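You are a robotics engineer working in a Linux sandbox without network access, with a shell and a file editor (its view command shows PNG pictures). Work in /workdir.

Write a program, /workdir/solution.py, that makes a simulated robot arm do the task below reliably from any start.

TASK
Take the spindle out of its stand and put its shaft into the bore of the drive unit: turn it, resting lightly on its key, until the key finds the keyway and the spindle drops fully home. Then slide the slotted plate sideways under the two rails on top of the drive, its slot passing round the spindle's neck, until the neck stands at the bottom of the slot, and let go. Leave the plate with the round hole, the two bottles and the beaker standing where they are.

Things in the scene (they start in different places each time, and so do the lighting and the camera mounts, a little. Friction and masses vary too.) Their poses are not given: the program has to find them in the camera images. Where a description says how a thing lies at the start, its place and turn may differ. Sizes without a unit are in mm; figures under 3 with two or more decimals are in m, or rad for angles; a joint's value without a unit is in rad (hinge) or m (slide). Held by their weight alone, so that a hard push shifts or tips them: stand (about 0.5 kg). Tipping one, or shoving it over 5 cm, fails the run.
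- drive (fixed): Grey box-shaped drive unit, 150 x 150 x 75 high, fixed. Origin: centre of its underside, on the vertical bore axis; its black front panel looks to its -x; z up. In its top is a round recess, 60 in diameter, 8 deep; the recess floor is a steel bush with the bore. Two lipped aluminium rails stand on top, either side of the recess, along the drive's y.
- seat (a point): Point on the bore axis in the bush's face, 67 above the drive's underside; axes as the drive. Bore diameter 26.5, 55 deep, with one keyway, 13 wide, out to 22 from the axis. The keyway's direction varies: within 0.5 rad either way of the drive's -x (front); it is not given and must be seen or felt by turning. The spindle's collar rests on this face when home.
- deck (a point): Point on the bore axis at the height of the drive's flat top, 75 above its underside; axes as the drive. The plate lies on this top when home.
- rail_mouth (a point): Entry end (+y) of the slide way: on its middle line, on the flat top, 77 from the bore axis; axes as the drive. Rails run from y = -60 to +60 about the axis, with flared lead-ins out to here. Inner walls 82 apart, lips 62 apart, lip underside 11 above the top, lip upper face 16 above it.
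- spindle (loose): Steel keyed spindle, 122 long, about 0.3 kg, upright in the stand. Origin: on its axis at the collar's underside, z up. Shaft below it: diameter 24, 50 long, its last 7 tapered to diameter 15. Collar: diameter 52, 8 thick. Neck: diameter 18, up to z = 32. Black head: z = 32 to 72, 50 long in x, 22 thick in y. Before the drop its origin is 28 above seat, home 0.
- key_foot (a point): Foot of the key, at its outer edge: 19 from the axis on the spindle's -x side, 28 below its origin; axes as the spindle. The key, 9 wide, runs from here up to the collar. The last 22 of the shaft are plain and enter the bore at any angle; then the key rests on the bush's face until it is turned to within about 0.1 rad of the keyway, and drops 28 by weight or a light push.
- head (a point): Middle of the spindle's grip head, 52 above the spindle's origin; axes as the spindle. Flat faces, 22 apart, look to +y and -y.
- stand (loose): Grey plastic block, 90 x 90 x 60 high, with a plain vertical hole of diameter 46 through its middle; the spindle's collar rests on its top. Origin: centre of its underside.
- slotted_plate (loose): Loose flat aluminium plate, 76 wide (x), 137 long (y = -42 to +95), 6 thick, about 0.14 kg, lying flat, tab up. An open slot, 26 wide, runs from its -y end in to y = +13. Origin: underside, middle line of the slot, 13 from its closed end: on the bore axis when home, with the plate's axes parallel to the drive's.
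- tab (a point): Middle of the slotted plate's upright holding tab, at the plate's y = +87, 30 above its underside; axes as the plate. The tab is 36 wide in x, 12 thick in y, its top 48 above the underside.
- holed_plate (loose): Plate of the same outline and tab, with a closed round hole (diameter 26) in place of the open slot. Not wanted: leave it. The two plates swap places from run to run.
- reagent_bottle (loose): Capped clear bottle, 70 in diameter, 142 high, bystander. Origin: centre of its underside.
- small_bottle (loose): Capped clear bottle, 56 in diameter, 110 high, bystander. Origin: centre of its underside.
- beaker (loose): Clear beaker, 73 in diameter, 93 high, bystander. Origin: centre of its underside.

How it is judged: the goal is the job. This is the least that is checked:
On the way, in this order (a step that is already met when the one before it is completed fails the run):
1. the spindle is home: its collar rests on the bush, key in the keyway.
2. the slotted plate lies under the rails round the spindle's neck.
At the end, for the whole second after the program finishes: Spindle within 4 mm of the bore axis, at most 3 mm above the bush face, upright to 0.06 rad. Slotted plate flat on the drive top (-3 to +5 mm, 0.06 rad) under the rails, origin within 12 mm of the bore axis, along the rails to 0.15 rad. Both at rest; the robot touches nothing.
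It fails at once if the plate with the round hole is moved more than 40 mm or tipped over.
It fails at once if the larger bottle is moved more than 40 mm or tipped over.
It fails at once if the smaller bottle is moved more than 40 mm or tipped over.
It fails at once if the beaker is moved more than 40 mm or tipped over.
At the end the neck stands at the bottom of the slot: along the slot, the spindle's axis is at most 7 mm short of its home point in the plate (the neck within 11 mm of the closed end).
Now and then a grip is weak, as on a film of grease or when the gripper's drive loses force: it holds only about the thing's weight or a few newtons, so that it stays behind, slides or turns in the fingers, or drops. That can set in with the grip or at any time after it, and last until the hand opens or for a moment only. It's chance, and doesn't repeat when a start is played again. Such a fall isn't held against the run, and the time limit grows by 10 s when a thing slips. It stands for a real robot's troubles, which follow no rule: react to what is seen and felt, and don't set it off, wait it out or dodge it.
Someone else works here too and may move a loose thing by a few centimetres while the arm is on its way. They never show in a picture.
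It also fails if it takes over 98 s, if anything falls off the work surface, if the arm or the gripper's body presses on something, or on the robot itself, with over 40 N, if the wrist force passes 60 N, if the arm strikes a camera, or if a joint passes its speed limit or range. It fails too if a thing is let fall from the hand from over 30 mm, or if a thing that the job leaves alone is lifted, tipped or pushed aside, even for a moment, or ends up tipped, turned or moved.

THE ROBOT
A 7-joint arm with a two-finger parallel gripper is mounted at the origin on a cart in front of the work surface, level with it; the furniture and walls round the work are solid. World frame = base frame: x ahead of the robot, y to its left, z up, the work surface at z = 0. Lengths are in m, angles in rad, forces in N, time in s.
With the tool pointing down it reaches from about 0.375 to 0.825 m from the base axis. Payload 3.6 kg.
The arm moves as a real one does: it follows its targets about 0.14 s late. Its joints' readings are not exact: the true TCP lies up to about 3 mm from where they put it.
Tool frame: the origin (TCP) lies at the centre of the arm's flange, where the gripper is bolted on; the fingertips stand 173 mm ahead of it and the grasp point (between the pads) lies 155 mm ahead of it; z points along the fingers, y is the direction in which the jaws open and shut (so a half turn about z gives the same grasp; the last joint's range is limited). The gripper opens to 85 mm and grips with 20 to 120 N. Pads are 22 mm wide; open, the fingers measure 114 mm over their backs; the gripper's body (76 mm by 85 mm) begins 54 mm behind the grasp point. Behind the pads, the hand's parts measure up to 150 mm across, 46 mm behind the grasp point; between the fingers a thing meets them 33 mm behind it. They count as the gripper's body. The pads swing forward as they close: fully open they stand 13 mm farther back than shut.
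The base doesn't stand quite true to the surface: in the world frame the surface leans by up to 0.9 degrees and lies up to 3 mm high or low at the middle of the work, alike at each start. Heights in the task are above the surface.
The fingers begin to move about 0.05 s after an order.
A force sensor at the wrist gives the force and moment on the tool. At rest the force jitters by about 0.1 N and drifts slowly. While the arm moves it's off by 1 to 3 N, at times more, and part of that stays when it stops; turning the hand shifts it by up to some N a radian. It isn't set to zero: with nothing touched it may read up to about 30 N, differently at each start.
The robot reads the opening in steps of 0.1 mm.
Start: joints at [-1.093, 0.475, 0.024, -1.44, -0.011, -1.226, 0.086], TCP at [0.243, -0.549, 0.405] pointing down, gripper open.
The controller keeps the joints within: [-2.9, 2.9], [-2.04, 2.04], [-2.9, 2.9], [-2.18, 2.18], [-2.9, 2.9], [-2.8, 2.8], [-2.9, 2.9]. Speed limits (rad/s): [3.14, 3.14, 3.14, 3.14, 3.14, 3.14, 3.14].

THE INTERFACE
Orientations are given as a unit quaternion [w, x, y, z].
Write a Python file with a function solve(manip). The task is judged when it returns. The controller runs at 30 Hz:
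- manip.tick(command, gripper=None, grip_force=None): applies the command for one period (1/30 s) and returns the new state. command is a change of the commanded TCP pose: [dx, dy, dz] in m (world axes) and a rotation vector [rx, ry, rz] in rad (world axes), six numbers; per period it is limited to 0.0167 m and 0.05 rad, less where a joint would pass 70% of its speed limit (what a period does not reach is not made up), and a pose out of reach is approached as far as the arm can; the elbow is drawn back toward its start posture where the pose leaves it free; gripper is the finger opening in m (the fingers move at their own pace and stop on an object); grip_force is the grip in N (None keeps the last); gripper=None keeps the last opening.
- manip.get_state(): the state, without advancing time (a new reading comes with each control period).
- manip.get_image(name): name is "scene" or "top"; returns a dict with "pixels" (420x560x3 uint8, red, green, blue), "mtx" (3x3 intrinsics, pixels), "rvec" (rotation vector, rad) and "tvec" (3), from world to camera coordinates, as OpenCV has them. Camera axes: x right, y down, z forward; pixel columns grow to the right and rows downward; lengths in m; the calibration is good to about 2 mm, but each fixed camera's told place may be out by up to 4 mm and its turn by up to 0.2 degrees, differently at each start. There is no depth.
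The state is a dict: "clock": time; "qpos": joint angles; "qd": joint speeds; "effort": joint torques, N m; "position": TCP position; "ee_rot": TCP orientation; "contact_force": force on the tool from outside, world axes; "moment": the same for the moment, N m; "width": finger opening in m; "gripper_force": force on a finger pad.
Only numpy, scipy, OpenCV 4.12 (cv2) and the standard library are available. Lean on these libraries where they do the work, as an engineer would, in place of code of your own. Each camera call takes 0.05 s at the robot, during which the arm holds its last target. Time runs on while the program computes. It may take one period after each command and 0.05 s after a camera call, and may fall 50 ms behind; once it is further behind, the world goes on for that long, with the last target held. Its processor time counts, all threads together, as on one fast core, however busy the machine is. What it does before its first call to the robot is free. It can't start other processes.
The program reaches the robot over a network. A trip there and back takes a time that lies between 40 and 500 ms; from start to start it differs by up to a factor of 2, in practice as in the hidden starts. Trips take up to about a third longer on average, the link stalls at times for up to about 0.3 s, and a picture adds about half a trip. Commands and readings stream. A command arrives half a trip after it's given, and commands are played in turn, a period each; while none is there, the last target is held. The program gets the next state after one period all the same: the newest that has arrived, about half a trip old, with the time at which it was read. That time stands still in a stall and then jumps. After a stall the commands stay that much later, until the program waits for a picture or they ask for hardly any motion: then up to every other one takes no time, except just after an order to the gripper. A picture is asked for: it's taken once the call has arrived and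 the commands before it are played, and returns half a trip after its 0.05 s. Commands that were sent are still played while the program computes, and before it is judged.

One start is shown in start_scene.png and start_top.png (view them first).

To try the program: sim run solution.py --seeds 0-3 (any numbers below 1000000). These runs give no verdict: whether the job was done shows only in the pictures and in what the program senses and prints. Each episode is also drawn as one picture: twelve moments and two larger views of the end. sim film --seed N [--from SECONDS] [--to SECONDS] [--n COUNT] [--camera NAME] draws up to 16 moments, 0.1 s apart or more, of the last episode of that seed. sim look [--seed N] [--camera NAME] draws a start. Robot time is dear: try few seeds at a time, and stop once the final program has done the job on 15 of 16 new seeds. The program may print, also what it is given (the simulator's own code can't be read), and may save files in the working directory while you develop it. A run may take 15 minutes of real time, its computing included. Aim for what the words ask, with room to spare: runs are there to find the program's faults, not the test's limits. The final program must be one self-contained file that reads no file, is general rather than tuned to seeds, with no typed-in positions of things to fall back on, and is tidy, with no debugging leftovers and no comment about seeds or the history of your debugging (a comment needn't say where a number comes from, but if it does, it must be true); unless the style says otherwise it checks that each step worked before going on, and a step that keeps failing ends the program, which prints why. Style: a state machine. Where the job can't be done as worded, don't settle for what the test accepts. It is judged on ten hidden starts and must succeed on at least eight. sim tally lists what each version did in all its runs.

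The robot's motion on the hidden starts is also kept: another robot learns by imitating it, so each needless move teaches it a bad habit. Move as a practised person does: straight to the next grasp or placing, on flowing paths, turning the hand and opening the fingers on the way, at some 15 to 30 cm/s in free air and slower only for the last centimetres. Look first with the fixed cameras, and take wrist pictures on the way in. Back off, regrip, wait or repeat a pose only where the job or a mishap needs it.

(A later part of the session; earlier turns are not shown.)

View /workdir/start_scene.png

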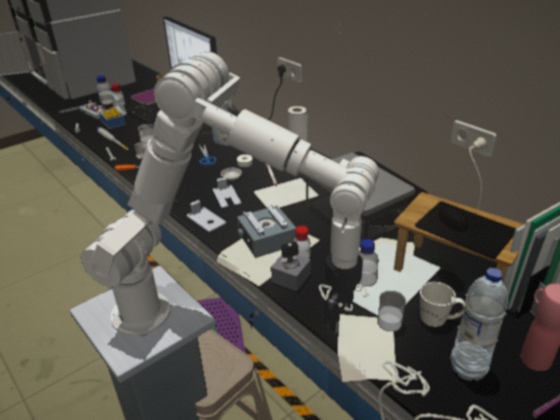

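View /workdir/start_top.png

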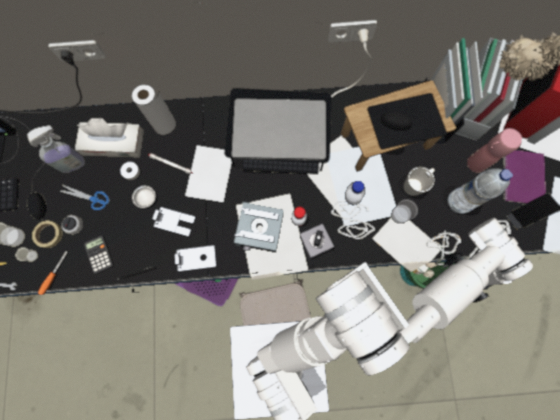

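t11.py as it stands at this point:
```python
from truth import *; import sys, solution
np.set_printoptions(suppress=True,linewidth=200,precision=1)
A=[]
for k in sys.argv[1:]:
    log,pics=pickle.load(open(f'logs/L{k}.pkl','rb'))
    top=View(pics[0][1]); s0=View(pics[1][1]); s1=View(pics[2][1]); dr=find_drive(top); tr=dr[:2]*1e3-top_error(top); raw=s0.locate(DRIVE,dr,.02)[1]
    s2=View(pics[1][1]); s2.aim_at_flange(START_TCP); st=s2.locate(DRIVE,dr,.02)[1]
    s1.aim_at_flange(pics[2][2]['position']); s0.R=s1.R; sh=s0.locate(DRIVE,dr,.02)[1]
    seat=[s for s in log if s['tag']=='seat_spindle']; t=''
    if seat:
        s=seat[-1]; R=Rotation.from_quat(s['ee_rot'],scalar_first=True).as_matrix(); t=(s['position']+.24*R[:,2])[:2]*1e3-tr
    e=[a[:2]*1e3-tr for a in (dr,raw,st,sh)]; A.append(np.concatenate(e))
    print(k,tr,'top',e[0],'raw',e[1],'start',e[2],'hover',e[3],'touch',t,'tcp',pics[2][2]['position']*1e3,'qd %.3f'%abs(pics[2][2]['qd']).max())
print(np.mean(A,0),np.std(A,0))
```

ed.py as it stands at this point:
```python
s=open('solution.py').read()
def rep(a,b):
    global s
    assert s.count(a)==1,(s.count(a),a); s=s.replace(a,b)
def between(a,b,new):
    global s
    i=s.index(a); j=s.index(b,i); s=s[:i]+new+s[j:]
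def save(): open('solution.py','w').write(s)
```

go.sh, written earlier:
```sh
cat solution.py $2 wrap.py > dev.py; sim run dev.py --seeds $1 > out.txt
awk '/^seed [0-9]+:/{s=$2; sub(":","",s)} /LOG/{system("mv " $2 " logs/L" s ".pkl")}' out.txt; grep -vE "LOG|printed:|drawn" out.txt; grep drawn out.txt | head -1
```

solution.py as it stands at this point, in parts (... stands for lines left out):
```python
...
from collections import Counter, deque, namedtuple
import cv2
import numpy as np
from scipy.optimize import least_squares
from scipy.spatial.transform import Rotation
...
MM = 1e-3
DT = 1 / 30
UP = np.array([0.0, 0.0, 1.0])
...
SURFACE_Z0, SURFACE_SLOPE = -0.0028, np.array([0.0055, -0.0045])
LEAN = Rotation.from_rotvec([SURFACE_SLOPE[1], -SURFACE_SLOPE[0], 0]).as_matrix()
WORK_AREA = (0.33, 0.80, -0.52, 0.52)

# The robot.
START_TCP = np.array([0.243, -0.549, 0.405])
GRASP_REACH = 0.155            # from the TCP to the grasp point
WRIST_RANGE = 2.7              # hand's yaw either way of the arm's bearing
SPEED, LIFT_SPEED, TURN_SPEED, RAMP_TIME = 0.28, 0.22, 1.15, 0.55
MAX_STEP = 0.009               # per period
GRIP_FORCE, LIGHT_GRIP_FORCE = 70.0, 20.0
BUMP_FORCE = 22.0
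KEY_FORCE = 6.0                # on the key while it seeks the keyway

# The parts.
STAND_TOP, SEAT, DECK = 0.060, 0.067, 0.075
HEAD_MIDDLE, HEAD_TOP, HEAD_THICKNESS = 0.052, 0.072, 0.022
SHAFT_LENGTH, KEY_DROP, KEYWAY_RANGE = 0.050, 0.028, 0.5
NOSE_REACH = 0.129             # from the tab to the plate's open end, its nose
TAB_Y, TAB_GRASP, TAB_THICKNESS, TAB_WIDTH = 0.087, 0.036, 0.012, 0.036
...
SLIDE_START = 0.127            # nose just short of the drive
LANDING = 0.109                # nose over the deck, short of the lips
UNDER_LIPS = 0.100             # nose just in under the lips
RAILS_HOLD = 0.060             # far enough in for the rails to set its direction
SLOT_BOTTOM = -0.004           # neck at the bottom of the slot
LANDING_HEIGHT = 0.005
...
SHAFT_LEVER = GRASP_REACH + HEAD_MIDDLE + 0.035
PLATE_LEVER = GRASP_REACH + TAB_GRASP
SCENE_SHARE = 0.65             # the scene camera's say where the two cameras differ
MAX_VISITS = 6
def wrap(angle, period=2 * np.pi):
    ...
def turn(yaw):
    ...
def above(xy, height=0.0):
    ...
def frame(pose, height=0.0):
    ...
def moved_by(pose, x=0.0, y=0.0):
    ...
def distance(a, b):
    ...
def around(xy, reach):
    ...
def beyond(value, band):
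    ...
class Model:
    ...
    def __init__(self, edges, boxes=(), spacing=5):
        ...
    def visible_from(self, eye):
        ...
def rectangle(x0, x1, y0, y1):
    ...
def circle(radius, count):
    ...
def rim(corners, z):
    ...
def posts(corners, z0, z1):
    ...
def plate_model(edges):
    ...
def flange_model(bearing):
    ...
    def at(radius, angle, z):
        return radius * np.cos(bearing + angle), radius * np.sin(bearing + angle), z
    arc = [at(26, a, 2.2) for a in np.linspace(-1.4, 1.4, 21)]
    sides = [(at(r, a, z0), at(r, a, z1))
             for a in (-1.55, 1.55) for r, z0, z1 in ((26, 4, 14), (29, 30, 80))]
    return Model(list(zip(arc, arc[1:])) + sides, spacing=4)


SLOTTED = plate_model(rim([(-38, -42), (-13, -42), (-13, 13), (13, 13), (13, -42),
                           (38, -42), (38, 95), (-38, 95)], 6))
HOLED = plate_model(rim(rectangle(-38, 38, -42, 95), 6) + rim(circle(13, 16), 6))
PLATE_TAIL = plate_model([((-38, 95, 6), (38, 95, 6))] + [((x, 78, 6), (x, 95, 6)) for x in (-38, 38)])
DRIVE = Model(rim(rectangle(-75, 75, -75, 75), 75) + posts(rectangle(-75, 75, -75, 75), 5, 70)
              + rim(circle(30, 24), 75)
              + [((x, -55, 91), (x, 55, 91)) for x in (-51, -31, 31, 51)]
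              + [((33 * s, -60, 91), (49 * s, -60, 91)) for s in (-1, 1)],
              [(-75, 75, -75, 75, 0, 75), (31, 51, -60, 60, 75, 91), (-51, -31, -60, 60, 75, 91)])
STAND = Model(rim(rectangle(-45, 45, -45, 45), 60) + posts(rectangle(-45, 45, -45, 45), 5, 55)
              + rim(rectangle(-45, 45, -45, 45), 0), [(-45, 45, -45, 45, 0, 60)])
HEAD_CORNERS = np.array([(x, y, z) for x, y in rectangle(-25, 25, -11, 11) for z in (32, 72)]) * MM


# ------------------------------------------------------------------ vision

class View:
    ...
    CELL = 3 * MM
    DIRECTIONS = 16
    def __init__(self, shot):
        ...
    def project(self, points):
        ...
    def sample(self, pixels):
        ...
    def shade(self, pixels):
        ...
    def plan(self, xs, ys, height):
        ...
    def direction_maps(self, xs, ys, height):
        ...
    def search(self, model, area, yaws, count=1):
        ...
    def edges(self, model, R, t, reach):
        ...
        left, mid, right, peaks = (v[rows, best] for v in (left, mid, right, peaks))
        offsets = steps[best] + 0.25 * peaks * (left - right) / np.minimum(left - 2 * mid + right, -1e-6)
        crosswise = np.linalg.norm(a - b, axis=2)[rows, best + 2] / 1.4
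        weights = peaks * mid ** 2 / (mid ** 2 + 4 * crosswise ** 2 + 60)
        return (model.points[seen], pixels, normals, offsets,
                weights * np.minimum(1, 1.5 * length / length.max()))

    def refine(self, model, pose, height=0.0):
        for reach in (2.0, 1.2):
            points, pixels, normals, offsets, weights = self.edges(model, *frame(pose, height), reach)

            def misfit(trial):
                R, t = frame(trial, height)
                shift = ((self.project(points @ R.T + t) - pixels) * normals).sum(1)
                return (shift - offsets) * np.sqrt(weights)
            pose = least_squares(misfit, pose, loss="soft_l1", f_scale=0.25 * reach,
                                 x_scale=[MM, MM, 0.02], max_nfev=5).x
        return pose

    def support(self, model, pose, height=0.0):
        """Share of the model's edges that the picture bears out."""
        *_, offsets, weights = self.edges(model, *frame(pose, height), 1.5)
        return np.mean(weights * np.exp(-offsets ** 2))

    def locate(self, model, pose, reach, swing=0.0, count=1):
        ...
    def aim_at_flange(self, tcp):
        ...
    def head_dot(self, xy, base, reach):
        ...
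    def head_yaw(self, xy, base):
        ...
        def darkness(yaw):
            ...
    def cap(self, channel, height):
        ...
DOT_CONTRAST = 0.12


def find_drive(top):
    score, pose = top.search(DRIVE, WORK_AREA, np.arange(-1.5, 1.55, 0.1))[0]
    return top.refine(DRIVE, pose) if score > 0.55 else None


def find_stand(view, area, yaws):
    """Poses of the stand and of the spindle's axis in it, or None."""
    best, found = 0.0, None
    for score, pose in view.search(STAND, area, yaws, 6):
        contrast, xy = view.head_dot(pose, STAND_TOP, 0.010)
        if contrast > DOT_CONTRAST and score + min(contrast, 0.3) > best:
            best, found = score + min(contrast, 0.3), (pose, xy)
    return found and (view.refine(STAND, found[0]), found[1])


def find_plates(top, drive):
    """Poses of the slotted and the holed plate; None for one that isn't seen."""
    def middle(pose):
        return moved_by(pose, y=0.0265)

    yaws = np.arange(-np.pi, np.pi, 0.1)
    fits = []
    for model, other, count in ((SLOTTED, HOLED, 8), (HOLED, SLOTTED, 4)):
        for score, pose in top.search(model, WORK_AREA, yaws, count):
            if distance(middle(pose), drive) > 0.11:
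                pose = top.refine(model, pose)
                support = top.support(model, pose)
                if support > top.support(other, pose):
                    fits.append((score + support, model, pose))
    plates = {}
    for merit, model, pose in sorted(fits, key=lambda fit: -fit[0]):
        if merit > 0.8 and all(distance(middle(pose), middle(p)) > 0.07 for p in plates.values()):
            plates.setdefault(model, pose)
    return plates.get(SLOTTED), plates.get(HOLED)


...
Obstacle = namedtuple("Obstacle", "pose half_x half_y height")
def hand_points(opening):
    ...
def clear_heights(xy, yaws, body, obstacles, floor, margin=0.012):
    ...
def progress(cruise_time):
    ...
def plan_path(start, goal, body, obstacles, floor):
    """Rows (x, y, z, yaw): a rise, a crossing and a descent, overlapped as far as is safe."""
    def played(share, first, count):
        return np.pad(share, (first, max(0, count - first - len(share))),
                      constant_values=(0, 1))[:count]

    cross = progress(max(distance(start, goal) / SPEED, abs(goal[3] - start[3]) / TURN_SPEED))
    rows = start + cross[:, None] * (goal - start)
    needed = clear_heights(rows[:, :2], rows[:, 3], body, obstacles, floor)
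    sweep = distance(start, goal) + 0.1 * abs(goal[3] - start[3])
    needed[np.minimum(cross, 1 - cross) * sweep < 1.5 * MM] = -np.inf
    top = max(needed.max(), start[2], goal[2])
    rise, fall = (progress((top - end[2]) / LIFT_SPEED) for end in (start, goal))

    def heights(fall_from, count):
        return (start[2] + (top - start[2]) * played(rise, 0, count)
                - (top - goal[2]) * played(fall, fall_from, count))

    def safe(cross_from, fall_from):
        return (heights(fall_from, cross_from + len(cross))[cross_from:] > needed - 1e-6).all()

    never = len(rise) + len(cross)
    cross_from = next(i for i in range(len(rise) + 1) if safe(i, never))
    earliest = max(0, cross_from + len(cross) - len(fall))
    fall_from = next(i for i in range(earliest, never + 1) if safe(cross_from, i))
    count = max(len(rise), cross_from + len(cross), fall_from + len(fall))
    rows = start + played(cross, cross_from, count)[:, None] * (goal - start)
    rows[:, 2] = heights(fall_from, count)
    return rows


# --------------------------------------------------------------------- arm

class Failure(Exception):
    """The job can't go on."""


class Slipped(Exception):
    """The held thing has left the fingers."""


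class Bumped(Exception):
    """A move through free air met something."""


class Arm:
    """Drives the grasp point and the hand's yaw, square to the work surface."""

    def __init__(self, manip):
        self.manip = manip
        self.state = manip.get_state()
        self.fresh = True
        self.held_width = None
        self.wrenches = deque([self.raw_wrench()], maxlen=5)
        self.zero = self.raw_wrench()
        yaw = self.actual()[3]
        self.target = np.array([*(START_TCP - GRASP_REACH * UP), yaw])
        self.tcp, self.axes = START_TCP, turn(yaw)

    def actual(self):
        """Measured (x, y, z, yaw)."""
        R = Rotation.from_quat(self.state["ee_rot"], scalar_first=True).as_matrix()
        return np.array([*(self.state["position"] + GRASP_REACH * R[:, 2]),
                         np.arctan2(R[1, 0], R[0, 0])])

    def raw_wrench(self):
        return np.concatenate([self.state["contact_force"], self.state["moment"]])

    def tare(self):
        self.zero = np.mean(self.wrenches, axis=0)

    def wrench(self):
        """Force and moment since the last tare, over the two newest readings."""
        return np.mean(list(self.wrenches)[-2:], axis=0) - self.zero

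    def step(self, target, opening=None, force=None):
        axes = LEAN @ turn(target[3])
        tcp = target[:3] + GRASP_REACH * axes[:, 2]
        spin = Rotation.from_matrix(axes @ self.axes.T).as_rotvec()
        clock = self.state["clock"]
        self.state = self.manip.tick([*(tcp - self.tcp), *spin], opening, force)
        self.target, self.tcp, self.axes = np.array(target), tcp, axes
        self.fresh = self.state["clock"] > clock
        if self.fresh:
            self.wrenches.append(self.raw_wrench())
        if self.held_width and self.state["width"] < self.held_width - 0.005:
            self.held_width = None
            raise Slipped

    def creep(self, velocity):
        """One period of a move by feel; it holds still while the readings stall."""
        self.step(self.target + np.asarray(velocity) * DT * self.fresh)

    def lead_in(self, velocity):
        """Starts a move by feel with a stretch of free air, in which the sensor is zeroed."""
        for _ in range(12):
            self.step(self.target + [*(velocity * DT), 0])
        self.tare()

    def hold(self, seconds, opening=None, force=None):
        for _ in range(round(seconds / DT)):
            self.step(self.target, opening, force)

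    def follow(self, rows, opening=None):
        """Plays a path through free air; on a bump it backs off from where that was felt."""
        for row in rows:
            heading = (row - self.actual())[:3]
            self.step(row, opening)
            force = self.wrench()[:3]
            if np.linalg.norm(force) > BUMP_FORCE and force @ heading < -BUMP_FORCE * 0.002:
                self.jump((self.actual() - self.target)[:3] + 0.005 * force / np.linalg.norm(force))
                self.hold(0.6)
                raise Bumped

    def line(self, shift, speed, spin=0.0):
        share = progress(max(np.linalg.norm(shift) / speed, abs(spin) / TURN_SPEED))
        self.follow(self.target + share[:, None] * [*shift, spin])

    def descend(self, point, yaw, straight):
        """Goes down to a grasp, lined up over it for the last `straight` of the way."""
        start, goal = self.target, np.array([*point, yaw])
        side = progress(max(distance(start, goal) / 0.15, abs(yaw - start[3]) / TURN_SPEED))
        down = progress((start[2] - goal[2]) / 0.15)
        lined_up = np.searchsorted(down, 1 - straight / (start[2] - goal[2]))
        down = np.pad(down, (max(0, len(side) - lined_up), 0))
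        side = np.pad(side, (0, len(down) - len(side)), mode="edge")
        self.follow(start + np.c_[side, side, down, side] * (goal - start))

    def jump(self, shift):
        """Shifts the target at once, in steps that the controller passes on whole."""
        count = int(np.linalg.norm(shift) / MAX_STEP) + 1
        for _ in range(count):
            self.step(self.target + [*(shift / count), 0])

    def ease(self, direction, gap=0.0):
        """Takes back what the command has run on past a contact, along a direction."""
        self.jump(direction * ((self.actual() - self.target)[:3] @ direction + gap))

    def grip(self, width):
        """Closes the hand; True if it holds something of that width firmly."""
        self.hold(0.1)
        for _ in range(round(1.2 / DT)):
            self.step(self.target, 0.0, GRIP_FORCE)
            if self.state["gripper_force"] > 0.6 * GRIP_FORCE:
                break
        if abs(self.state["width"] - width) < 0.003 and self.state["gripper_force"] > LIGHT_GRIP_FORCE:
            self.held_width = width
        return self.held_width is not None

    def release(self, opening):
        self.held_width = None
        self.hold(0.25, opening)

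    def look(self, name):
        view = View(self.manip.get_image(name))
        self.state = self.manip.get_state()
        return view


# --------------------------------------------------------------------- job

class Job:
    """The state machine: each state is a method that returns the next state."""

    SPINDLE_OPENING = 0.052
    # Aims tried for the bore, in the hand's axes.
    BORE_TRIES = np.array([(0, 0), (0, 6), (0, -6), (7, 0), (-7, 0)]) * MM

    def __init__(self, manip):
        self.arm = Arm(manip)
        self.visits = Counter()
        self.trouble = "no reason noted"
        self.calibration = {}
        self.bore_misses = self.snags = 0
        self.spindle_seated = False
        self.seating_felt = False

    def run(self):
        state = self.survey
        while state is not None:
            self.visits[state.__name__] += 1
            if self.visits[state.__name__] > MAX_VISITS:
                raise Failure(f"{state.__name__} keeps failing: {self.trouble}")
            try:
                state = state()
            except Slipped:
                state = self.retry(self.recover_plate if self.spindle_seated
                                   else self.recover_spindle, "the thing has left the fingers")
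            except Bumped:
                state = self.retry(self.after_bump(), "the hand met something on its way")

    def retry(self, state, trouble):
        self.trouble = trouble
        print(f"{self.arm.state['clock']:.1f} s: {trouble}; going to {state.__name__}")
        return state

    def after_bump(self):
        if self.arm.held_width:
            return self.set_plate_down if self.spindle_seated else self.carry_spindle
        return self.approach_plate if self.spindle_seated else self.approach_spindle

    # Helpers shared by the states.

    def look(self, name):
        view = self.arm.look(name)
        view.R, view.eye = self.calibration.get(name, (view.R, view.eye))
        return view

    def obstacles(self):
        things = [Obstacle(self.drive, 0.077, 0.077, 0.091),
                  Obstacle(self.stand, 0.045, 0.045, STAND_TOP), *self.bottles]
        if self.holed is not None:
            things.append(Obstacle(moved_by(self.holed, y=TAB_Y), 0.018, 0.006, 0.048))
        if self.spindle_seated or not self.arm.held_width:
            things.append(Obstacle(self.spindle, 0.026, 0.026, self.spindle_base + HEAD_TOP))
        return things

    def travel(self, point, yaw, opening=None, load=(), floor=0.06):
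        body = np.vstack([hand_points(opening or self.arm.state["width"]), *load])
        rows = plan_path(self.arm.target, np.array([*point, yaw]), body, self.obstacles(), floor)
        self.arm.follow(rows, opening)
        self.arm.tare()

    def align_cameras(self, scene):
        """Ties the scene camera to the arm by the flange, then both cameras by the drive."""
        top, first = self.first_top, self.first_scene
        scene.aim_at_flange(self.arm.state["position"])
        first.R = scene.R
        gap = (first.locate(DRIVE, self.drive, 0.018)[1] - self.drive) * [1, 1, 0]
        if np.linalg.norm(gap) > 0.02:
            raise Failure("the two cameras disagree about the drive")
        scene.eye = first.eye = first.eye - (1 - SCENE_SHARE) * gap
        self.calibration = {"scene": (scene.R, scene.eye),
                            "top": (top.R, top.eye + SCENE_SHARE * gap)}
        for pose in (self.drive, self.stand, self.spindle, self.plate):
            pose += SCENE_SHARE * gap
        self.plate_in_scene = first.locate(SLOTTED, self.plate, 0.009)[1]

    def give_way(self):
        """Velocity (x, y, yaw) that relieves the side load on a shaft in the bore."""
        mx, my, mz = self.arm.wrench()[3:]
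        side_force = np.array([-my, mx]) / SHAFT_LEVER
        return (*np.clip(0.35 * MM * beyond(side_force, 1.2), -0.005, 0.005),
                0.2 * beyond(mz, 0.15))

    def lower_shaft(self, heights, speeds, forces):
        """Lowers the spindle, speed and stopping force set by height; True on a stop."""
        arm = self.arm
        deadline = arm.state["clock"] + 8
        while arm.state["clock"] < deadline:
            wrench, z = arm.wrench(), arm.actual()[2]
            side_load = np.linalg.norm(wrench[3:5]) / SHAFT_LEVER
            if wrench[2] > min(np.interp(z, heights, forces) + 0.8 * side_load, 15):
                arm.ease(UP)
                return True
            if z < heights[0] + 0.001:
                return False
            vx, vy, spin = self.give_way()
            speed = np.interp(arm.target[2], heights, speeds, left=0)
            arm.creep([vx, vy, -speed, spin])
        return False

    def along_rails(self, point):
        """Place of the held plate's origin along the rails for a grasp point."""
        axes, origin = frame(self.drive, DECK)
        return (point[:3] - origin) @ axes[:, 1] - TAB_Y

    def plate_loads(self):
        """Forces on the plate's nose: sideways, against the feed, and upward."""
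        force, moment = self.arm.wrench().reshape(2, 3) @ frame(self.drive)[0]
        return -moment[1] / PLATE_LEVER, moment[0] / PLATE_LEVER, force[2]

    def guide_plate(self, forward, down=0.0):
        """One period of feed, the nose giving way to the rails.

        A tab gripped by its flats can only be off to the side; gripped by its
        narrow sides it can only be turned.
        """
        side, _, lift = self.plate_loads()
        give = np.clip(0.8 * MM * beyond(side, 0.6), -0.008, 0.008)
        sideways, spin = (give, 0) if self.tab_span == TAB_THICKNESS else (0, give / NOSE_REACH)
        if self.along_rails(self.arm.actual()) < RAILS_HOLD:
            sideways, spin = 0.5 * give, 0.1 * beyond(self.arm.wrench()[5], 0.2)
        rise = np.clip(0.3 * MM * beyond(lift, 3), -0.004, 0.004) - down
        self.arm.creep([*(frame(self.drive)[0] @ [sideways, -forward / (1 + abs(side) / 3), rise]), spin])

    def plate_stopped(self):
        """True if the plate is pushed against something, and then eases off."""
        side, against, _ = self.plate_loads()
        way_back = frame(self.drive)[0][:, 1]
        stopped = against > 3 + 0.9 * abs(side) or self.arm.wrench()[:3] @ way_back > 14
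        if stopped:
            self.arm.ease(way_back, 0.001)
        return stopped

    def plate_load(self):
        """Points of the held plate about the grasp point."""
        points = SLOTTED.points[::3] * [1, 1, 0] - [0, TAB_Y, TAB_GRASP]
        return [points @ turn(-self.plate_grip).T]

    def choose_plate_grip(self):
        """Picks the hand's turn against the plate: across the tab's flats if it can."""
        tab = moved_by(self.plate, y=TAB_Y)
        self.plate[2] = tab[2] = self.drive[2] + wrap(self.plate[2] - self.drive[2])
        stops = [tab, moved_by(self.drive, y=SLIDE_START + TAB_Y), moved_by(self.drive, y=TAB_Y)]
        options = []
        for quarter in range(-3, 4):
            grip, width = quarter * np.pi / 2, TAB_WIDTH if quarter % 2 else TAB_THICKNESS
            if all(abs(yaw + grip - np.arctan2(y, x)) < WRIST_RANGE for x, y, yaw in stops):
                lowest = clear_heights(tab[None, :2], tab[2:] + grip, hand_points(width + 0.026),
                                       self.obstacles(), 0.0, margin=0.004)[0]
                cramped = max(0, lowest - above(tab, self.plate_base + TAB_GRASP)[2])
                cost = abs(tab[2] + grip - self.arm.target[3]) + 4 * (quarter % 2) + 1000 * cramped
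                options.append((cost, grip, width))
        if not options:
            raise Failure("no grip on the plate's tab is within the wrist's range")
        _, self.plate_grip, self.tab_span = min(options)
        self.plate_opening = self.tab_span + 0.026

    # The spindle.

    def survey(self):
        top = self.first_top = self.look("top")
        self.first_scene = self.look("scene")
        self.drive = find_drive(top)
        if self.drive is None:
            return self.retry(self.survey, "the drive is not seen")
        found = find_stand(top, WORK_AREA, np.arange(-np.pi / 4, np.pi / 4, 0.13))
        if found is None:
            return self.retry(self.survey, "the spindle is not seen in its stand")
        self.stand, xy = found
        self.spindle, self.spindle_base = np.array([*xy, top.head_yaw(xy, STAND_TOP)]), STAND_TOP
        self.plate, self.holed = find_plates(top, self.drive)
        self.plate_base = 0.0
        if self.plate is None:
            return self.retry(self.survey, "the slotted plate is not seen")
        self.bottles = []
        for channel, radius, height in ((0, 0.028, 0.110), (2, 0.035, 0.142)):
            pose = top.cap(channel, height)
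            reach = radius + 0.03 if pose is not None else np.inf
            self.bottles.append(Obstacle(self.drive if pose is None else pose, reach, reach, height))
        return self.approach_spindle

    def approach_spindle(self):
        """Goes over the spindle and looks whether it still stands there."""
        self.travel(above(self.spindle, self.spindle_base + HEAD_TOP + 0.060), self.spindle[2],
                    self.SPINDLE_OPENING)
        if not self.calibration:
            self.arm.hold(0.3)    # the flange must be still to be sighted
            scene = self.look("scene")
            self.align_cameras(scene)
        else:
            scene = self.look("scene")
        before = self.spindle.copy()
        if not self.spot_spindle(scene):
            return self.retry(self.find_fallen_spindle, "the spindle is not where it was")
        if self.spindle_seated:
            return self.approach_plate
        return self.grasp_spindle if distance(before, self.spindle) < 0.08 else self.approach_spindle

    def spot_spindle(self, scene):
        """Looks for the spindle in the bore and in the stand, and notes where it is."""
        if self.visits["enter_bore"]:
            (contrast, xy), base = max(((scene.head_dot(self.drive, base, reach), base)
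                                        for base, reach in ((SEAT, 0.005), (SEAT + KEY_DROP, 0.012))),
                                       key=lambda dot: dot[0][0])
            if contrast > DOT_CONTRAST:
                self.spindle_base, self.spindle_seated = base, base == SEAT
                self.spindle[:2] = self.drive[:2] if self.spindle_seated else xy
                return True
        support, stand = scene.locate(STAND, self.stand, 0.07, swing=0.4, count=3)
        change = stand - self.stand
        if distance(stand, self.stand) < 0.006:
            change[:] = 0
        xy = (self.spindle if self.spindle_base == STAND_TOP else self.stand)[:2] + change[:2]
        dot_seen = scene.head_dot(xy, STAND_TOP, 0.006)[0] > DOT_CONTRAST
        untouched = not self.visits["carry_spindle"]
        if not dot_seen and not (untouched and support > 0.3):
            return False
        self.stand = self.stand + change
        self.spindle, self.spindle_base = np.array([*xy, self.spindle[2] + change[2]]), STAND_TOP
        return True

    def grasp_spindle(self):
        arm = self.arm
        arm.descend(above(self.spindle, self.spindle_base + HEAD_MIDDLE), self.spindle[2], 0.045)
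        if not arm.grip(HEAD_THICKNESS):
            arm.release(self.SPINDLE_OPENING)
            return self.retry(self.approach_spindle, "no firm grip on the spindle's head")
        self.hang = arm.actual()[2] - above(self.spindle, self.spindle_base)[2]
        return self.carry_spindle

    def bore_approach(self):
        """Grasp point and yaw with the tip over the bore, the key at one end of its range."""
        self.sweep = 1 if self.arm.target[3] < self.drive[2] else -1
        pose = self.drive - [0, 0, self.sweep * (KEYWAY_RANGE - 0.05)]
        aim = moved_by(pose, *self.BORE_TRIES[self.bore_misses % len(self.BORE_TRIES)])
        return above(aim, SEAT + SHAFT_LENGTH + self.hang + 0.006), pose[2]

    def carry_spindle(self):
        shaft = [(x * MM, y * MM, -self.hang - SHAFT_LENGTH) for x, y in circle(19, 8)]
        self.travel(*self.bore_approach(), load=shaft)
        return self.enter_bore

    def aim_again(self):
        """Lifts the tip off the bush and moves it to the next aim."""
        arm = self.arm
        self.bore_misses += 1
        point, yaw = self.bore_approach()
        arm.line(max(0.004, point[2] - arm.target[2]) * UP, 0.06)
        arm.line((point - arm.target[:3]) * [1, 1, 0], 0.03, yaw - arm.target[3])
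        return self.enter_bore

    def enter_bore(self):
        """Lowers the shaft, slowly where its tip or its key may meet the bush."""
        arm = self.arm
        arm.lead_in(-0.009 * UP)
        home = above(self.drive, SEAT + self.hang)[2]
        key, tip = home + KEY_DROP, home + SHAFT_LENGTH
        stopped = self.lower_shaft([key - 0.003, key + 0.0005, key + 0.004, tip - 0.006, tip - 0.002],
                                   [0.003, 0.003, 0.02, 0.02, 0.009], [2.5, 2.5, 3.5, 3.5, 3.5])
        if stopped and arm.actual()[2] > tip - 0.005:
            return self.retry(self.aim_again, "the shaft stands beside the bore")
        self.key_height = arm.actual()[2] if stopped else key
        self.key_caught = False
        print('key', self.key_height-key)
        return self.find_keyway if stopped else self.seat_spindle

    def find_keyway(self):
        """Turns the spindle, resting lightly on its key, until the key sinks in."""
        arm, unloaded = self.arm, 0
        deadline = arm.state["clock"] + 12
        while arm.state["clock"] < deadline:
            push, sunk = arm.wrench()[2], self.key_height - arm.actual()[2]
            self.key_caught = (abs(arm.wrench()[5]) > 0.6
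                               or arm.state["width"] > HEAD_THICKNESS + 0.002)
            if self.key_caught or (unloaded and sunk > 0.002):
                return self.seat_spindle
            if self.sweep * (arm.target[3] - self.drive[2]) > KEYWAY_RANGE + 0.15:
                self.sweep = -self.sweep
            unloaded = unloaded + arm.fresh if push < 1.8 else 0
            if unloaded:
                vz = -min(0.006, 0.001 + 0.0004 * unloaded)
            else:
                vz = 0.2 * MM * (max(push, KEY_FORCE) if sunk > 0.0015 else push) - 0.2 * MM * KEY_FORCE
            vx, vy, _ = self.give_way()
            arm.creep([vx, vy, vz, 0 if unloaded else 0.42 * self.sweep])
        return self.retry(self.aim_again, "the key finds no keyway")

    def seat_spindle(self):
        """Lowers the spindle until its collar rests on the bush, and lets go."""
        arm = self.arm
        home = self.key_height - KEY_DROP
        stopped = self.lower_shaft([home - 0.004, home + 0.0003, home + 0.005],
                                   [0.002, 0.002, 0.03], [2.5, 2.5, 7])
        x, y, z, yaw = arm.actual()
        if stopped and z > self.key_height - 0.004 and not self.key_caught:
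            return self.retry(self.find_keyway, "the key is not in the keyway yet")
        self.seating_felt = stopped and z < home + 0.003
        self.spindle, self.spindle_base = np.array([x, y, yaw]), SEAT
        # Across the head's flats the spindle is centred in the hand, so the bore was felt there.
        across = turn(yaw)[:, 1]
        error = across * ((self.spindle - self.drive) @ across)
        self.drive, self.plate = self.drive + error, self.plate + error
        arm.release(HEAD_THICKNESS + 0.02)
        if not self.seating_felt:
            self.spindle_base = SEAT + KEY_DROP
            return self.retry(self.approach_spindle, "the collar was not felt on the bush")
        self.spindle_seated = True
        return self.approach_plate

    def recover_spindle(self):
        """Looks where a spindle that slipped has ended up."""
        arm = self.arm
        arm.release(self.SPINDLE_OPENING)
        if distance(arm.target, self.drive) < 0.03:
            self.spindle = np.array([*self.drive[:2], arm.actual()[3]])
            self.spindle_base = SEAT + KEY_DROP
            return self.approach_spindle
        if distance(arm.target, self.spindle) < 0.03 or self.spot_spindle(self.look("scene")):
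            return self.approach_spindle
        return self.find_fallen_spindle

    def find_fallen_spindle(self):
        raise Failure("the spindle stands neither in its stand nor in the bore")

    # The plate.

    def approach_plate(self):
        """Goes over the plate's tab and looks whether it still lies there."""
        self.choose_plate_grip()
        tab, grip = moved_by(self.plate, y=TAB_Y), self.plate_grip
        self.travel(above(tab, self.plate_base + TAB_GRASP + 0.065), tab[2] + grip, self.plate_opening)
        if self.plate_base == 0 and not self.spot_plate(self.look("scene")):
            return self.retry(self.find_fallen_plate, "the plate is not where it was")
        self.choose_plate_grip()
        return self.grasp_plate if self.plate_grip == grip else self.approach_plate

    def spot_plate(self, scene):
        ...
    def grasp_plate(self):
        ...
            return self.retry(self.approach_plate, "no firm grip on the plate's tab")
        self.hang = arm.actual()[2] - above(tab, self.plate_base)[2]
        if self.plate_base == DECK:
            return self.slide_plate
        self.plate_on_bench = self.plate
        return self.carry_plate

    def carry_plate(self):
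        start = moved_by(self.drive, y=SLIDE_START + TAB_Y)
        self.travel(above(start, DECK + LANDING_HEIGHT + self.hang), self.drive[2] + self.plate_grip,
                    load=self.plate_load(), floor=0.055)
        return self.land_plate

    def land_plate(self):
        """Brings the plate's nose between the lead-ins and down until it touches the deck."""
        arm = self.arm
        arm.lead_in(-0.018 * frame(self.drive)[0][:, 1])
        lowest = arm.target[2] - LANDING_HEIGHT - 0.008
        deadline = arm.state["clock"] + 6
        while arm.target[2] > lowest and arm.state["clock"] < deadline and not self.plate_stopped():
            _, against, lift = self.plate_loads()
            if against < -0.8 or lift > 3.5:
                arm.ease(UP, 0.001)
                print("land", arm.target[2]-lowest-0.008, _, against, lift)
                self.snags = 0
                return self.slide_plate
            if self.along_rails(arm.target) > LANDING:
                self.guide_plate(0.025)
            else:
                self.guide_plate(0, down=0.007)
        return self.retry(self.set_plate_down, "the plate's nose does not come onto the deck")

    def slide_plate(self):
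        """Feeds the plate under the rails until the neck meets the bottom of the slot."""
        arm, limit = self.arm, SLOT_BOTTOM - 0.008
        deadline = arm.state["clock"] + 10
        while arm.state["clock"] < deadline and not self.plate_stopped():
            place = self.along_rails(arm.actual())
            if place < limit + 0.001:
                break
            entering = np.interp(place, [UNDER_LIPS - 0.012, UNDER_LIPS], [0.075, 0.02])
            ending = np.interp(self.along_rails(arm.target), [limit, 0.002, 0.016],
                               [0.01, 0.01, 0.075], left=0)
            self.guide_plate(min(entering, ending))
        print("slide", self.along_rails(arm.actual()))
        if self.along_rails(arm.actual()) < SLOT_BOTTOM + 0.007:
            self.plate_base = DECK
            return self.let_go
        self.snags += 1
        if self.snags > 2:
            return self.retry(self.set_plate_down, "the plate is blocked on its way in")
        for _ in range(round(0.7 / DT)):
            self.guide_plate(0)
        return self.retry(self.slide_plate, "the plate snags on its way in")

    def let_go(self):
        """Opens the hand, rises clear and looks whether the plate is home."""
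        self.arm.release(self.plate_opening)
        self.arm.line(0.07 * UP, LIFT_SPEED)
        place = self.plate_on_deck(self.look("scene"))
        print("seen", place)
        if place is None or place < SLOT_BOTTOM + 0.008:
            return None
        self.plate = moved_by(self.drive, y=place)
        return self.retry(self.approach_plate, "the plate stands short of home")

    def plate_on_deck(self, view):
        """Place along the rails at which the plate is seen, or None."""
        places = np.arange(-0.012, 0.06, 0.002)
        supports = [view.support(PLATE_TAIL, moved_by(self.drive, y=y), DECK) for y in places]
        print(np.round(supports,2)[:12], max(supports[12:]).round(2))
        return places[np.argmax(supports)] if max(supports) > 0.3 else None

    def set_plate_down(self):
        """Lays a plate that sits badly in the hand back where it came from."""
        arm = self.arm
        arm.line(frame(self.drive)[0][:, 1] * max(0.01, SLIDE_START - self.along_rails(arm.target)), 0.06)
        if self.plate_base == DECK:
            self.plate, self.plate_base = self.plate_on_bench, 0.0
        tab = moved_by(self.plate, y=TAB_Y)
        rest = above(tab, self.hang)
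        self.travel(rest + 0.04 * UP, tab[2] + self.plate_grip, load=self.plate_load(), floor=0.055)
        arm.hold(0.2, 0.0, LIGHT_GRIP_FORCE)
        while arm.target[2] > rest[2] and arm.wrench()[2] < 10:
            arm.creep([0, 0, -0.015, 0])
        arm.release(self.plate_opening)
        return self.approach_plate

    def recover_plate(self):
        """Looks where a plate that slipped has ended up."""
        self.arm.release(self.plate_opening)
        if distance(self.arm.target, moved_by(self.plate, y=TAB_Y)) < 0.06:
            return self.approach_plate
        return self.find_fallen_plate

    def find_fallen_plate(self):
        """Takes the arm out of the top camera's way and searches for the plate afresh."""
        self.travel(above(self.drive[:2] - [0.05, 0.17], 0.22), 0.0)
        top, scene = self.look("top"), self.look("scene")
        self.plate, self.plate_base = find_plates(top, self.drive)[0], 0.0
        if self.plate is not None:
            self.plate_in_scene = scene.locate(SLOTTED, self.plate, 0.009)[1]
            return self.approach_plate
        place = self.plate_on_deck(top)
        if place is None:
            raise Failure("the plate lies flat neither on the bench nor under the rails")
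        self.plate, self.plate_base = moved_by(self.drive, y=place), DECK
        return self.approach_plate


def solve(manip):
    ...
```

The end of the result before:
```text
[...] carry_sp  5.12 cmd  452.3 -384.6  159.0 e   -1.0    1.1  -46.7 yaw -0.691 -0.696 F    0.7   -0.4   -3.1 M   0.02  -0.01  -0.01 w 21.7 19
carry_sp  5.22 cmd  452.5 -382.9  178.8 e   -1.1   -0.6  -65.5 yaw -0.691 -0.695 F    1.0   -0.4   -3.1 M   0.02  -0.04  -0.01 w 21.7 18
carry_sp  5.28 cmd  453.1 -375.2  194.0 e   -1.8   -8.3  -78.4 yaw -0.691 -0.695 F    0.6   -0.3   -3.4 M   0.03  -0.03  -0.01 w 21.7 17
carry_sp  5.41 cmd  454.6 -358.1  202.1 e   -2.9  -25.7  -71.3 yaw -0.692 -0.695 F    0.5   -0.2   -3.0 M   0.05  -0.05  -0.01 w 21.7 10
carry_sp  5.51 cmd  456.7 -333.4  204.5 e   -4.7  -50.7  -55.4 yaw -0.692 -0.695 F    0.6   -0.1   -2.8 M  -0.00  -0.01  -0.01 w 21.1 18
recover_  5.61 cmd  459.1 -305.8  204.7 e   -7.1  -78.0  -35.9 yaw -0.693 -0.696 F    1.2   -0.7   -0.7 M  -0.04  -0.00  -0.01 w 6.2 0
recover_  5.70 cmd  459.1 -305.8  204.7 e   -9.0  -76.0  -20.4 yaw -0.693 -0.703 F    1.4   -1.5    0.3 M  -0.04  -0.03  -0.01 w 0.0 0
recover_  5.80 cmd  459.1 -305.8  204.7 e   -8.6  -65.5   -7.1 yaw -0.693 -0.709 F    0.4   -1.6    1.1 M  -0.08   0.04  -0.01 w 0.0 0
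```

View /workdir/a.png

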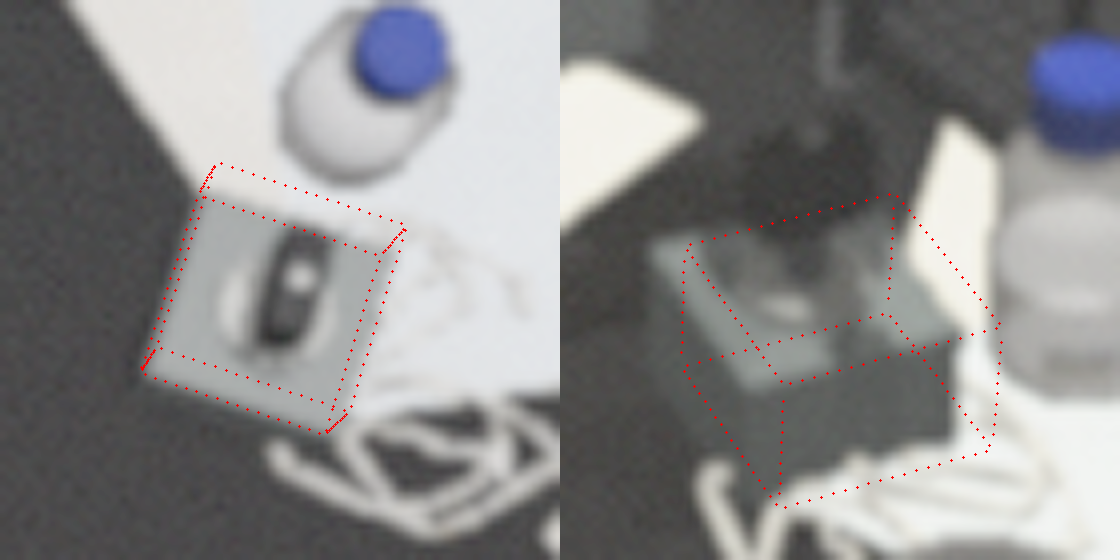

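```bash
cd /workdir; python3 - <<'E' && bash go.sh 4,7,8,9 && python3 t11.py 4 7 8 9
from ed import *
between("PLATE_TAIL =","DRIVE = Model(",'''# The plate's open half as it hovers at the rails' mouth, and its ends as it lies on the deck.
NOSE = Model(rim([(-38, 30), (-38, -42), (-13, -42), (-13, 13), (13, 13), (13, -42),
                  (38, -42), (38, 30)], 86)[:-1], spacing=4)
ON_DECK = Model([((x0, y, 81), (x1, y, 81)) for x0, x1, y in ((-38, 38, 95), (-29, -15, -42), (15, 29, -42))]
                + rim(rectangle(-18, 18, 81, 93), 123), spacing=4)
''')
rep("STAND = Model(","STAND_RIM = Model(rim(rectangle(-45, 45, -45, 45), 60))\nSTAND = Model(")
between("def find_stand(","def find_plates(",'''def find_stand(top):
    """Poses of the stand and of the spindle in it, or None."""
    fits = []
    for score, pose in top.search(STAND_RIM, WORK_AREA, np.arange(-np.pi / 4, np.pi / 4, 0.13), 6):
        contrast, xy = top.head_dot(pose, STAND_TOP, 0.010)
        if contrast > DOT_CONTRAST:
            fits.append((score + min(contrast, 0.3), pose, xy))
    if not fits:
        return None
    _, pose, xy = max(fits, key=lambda fit: fit[0])
    return top.refine(STAND_RIM, pose), np.array([*xy, top.head_yaw(xy, STAND_TOP)])


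''')
rep("find_stand(top, WORK_AREA, np.arange(-np.pi / 4, np.pi / 4, 0.13))","find_stand(top)")
rep("""        self.stand, xy = found
        self.spindle, self.spindle_base = np.array([*xy, top.head_yaw(xy, STAND_TOP)]), STAND_TOP
""","""        (self.stand, self.spindle), self.spindle_base = found, STAND_TOP
""")
rep("def refine(self, model, pose, height=0.0):","def refine(self, model, pose):")
rep("*frame(pose, height), reach)","*frame(pose), reach)"); rep("frame(trial, height)","frame(trial)")
rep("def support(self, model, pose, height=0.0):","def support(self, model, pose):"); rep("*frame(pose, height), 1.5)","*frame(pose), 1.5)")
between("        support, stand = scene.locate(STAND","    def grasp_spindle(",'''        if self.spindle_base != STAND_TOP:
            self.spindle[:2], self.spindle_base = self.stand[:2], STAND_TOP
        support, stand = scene.locate(STAND, self.stand, 0.07, swing=0.4, count=3)
        change = stand - self.stand
        here, there = (scene.head_dot(self.spindle + d, STAND_TOP, 0.006)[0] for d in (0, change))
        untouched = not self.visits["carry_spindle"]
        if distance(stand, self.stand) < 0.008 or here > max(there, DOT_CONTRAST):
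            return here > DOT_CONTRAST or untouched
        self.stand, self.spindle = stand, self.spindle + change
        return there > DOT_CONTRAST or (untouched and support > 0.35)

''')
# weak grip
rep('''class Bumped(''','''class Loosened(Exception):
    """The grip has gone weak while the thing can still be put back."""


class Bumped(''')
rep("GRIP_FORCE, LIGHT_GRIP_FORCE = 70.0, 20.0","LIGHT_GRIP_FORCE, GRIP_FORCE, FULL_GRIP_FORCE = 20.0, 70.0, 120.0")
rep('''    def follow(self, rows, opening=None):
        """Plays a path through free air; on a bump it backs off from where that was felt."""
        for row in rows:
            heading = (row - self.actual())[:3]
            self.step(row, opening)
''','''    def grip_is_weak(self):
        return self.held_width is not None and self.state["gripper_force"] < GRIP_FORCE / 2

    def follow(self, rows, opening=None, source=None):
        """Plays a path through free air; on a bump it backs off from where that was felt.

        A weak grip is tightened, and near the load's `source` it ends the path.
        """
        for row in rows:
            heading = (row - self.actual())[:3]
            self.step(row, opening, FULL_GRIP_FORCE if self.grip_is_weak() else None)
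            if source is not None and self.grip_is_weak() and distance(row, source) < 0.06:
                raise Loosened
''')
rep("""        self.hold(0.1)
        for _ in range(round(1.2""","""        self.hold(0.1)
        self.grasp = self.target
        for _ in range(round(1.2""")
rep("self.state[\"gripper_force\"] > LIGHT_GRIP_FORCE:","self.state[\"gripper_force\"] > GRIP_FORCE / 2:")
rep("        self.held_width = None\n        self.wrenches","        self.held_width = self.grasp = None\n        self.wrenches")
rep("load=(), floor=0.06):","load=(), floor=0.06, source=None):")
rep("self.arm.follow(rows, opening)","self.arm.follow(rows, opening, source)")
rep("self.travel(*self.bore_approach(), load=shaft)","self.travel(*self.bore_approach(), load=shaft, source=self.arm.grasp)")
rep("""            except Bumped:""","""            except Loosened:
                state = self.retry(self.put_back, "the grip has gone weak")
            except Bumped:""")
rep('''        down = progress((start[2] - goal[2]) / 0.15)
        lined_up = np.searchsorted(down, 1 - straight / (start[2] - goal[2]))
''','''        drop = max(abs(start[2] - goal[2]), MM)
        down = progress(drop / 0.15)
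        lined_up = np.searchsorted(down, 1 - straight / drop)
''')
rep("    # The plate.\n",'''    def put_back(self):
        """Returns the load to where it was taken and opens the hand for a new grip."""
        arm = self.arm
        way = arm.grasp - arm.target
        if distance(arm.grasp, arm.target) > 2 * MM or abs(way[3]) > 0.02:
            arm.line(way[:3] * [1, 1, 0], SPEED, way[3])
        arm.step(arm.target, 0.0, LIGHT_GRIP_FORCE)
        while arm.target[2] > arm.grasp[2] and arm.wrench()[2] < 12:
            arm.creep([0, 0, -np.interp(arm.target[2] - arm.grasp[2], [0, 0.04], [0.025, 0.08]), 0])
        arm.release(self.plate_opening if self.spindle_seated else self.SPINDLE_OPENING)
        return self.approach_plate if self.spindle_seated else self.grasp_spindle

    # The plate.
''')
between("    def carry_plate(","        lowest = arm.target[2] - LANDING_H",'''    def carry_plate(self):
        start = moved_by(self.drive, y=SLIDE_START + TAB_Y)
        self.travel(above(start, DECK + LANDING_HEIGHT + self.hang), self.drive[2] + self.plate_grip,
                    load=self.plate_load(), floor=0.055, source=self.arm.grasp)
        return self.land_plate

    def lie_in_hand(self):
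        """Change of the target that lines the held plate up with the rails, by the top picture."""
        self.arm.hold(0.2)
        top = self.look("top")
        x, y, _, yaw = self.arm.actual()
        expected = moved_by(np.array([x, y, yaw - self.plate_grip]), y=-TAB_Y)
        support, seen = top.locate(NOSE, expected, 0.009, swing=0.1)
        axis = turn(self.drive[2])[:, 0]
        aside, askew = (moved_by(seen, y=TAB_Y) - [x, y, 0]) @ axis, seen[2] - expected[2]
        print("mouth", support, aside, askew, aside + askew * NOSE_REACH, (seen - expected) @ turn(self.drive[2])[:, 1])
        return -np.array([*(aside * axis), askew]) if support > 0.45 else np.zeros(4)

    def land_plate(self):
        """Brings the plate's nose between the lead-ins and down until it touches the deck."""
        arm = self.arm
        arm.lead_in(self.lie_in_hand() - [*(0.007 * frame(self.drive)[0][:, 1]), 0])
''')
between("    def lead_in(","    def hold(",'''    def lead_in(self, change):
        """Starts a move by feel with a stretch of free air, in which the sensor is zeroed."""
        for _ in range(12):
            self.step(self.target + change / 12)
        self.tare()

''')
rep("arm.lead_in(-0.009 * UP)","arm.lead_in(np.array([0, 0, -0.0035, 0]))")
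rep("arm.ease(UP, 0.001)","arm.ease(UP, 0.002)")
rep("""                arm.ease(UP)
                return True""","""                arm.ease(UP, gap)
                return True""")
rep("def lower_shaft(self, heights, speeds, forces):","def lower_shaft(self, heights, speeds, forces, gap):")
rep("[2.5, 2.5, 3.5, 3.5, 3.5])","[2.5, 2.5, 3.5, 3.5, 3.5], gap=0.0003)")
rep("""[home - 0.004, home + 0.0003, home + 0.005],
                                   [0.002, 0.002, 0.03], [2.5, 2.5, 7])""","""[home - 0.004, home - 0.0008, home + 0.0002, home + 0.005],
                                   [0.003, 0.0012, 0.0012, 0.03], [2.5, 2.5, 2.5, 7], gap=0.0015)""")
rep("+ 0.8 * side_load, 15)","+ 0.8 * beyond(side_load, 2), 15)")
rep("z < home + 0.003","z < home + 0.0035")
rep("        self.drive, self.plate = self.drive + error, self.plate + error\n","""        self.drive, self.plate = self.drive + error, self.plate + error
        self.calibration["top"][1][:] += error
""")
rep("against > 3 + 0.9 * abs(side) or","against > 3 + 1.5 * abs(side) or")
between("        print(\"slide\"","        self.snags += 1",'''        place = self.along_rails(arm.actual())
        print("slide", place)
        if place < SLOT_BOTTOM + 0.007:
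            self.plate_base, self.plate_felt = DECK, place > limit + 0.001
            return self.let_go
''')
between("    def let_go(","    def recover_plate(",'''    def let_go(self):
        self.arm.release(self.plate_opening)
        self.arm.line(0.05 * UP, LIFT_SPEED)
        if self.arm.state["width"] < self.tab_span + 0.01:
            return self.retry(self.let_go, "the hand has not opened")
        if not self.plate_felt:
            return self.retry(self.search_for_plate, "the bottom of the slot was not felt")
        return None

    def set_plate_down(self):
        """Takes a plate that sits badly in the hand back to its place on the bench."""
        arm = self.arm
        way_out = max(0.01, SLIDE_START - self.along_rails(arm.target))
        arm.line(way_out * frame(self.drive)[0][:, 1], 0.06)
        self.plate, self.plate_base = self.plate_on_bench, 0.0
        tab = moved_by(self.plate, y=TAB_Y)
        arm.grasp = np.array([*above(tab, self.hang), tab[2] + self.plate_grip])
        self.travel(arm.grasp[:3] + 0.04 * UP, arm.grasp[3], load=self.plate_load(), floor=0.055)
        return self.put_back

''')
between("        place = self.plate_on_deck(top)","        self.plate, self.plate_base = moved_by(self.drive, y=place), DECK",'''        support, place = max((top.support(ON_DECK, moved_by(self.drive, y=y)), y)
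                             for y in np.arange(-0.010, 0.05, 0.002))
        print("deck", support, place)
        if support < 0.3:
            raise Failure("the plate lies flat neither on the bench nor under the rails")
        if place < SLOT_BOTTOM + 0.005:
            return None
''')
import ed; ed.s=ed.s.replace("find_fallen_plate","search_for_plate")
save()
E
```

```text
seed 4: ran (29.47 s, 0.35 s of it while the program computed)
  peaks (forces smoothed over 0.04 s; joint_speed as a share of its limit): {'wrist_N': 10.31, 'joint_speed': 0.34}
    key 0.0
    plate 0.4875344218065474 [0.001  0.0041 0.0261]
    mouth 0.7808453274899808 -0.004969436426108218 -0.0029720960508559657 -0.005352836816668638 -0.0029392667202558518
    land 0.002028592426123861 0.4536975020216879 -1.0022776657261327 1.4028173995008775
    slide -0.006073490151926625
    Done: the spindle is home and the plate is locked round its neck.
    approach_spindle@0.8(3N) grasp_spindle@2.9(9N) carry_spindle@4.7(8N) enter_bore@7.5(4N) seat_spindle@10.8(14N) approach_plate@12.6(15N) grasp_plate@14.9(15N) carry_plate@16.3(7N) land_plate@20.1(2N) slide_plate@22.6(7N) let_go@26.7(10N)
seed 7: ran (19.52 s, 0.29 s of it while the program computed)
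  peaks (forces smoothed over 0.04 s; joint_speed as a share of its limit): {'wrist_N': 19.53, 'joint_speed': 0.24}
    key 0.0001279336065237724
    15.9 s: the collar was not felt on the bush; going to approach_spindle
    17.5 s: the spindle is not where it was; going to find_fallen_spindle
    Stopped: the spindle stands neither in its stand nor in the bore
    approach_spindle@0.9(4N) grasp_spindle@3.6(2N) carry_spindle@5.3(8N) enter_bore@8.1(6N) find_keyway@10.7(23N) seat_spindle@14.9(15N) approach_spindle@16.0(15N)
seed 8: ran (45.81 s, 0.34 s of it while the program computed)
  peaks (forces smoothed over 0.04 s; joint_speed as a share of its limit): {'wrist_N': 12.78, 'joint_speed': 0.31}; upsets: ['slotted_plate was moved 16 mm at 15.2 s']
    key 0.00021630094755020757
    plate 0.32056975206202515 [-0.0283 -0.0226 -0.2968]
    18.6 s: no firm grip on the plate's tab; going to approach_plate
    plate 0.26740557422412137 [ 0.0136 -0.0056  0.231 ]
    22.5 s: no firm grip on the plate's tab; going to approach_plate
    plate 0.3239003430621177 [-0.0288 -0.0133 -0.3517]
    26.6 s: no firm grip on the plate's tab; going to approach_plate
    plate 0.3309922485981435 [0.0698 0.0512 0.1589]
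    31.0 s: no firm grip on the plate's tab; going to approach_plate
    plate 0.45237819483366 [-0.0032 -0.0075  0.317 ]
    mouth 0.7291644002105239 0.0016481628179619578 -7.071322523605206e-05 0.0016390408119065071 -0.0039509184255828445
    land 0.0017166389837400334 -0.05366613050591005 -1.241035282433244 2.2782986254148505
    slide -0.005101864995294136
    Done: the spindle is home and the plate is locked round its neck.
    approach_spindle@1.0(7N) grasp_spindle@3.5(7N) carry_spindle@5.2(6N) enter_bore@7.9(4N) find_keyway@10.5(13N) seat_spindle@11.3(15N) approach_plate@13.4(17N) grasp_plate@15.8(2N) approach_plate@18.6(1N) grasp_plate@19.9(2N) approach_plate@22.5(2N) grasp_plate@23.7(3N) approach_plate@26.6(2N) grasp_plate@27.9(3N) approach_plate@31.0(2N) grasp_plate@32.2(2N) carry_plate@34.1(7N) land_plate@35.9(4N) slide_plate@38.6(10N) let_go@42.8(13N)
seed 9: ran (31.75 s, 0.32 s of it while the program computed)
  peaks (forces smoothed over 0.04 s; joint_speed as a share of its limit): {'wrist_N': 16.03, 'joint_speed': 0.46}; upsets: ['slotted_plate was moved 22 mm at 17.5 s']
    key 0.00031324196822687944
    plate 0.5421094832673901 [-0.0199 -0.0107 -0.0145]
    mouth 0.787043055023792 -0.00040895379252219537 -0.0013708662824931939 -0.0005857955429638174 -0.0018673717666779905
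    land 0.001964117062246952 -0.44733182714194564 -1.14400857768839 2.3155349683407436
    slide -0.006691019323677105
    Done: the spindle is home and the plate is locked round its neck.
    approach_spindle@0.9(4N) grasp_spindle@3.2(6N) carry_spindle@4.8(7N) enter_bore@7.5(6N) find_keyway@10.1(21N) seat_spindle@13.7(14N) approach_plate@15.6(14N) grasp_plate@18.3(3N) carry_plate@20.0(10N) land_plate@21.7(4N) slide_plate@24.4(10N) let_go@28.7(10N)
4 run
seed 4 drawn, picture: /workdir/pics/film_45_4.png
4 [495.3  72.3] top [-5.  -0.1] raw [-6.9 -0.3] start [-2.7 -2.6] hover [-3.1 -4.3] touch [-3.2 -1.7] tcp [ 449.2 -380.9  347.6] qd 0.022
7 [578.6  52.1] top [ 3.1 -0. ] raw [-1.3 -4.4] start [ 1.9 -3.4] hover [ 2.1 -4.5] touch [ 2.3 -2. ] tcp [ 516.7 -252.3  347.1] qd 0.028
8 [492.3  47.7] top [-0.8 -1.7] raw [ 3.7 -0.7] start [-3.  -4.7] hover [-2.4 -5.3] touch [-1.6 -3.9] tcp [ 491.1 -357.7  347.3] qd 0.019
9 [521.3  29.1] top [6.1 0.8] raw [2.5 6.6] start [ 1.4 -2.1] hover [-0.2 -3.5] touch [ 1.5 -2.1] tcp [ 454.8 -364.7  347.1] qd 0.019
[ 0.8 -0.2 -0.5  0.3 -0.6 -3.2 -0.9 -4.4] [4.2 0.9 4.1 4.  2.3 1.  2.  0.6]
```

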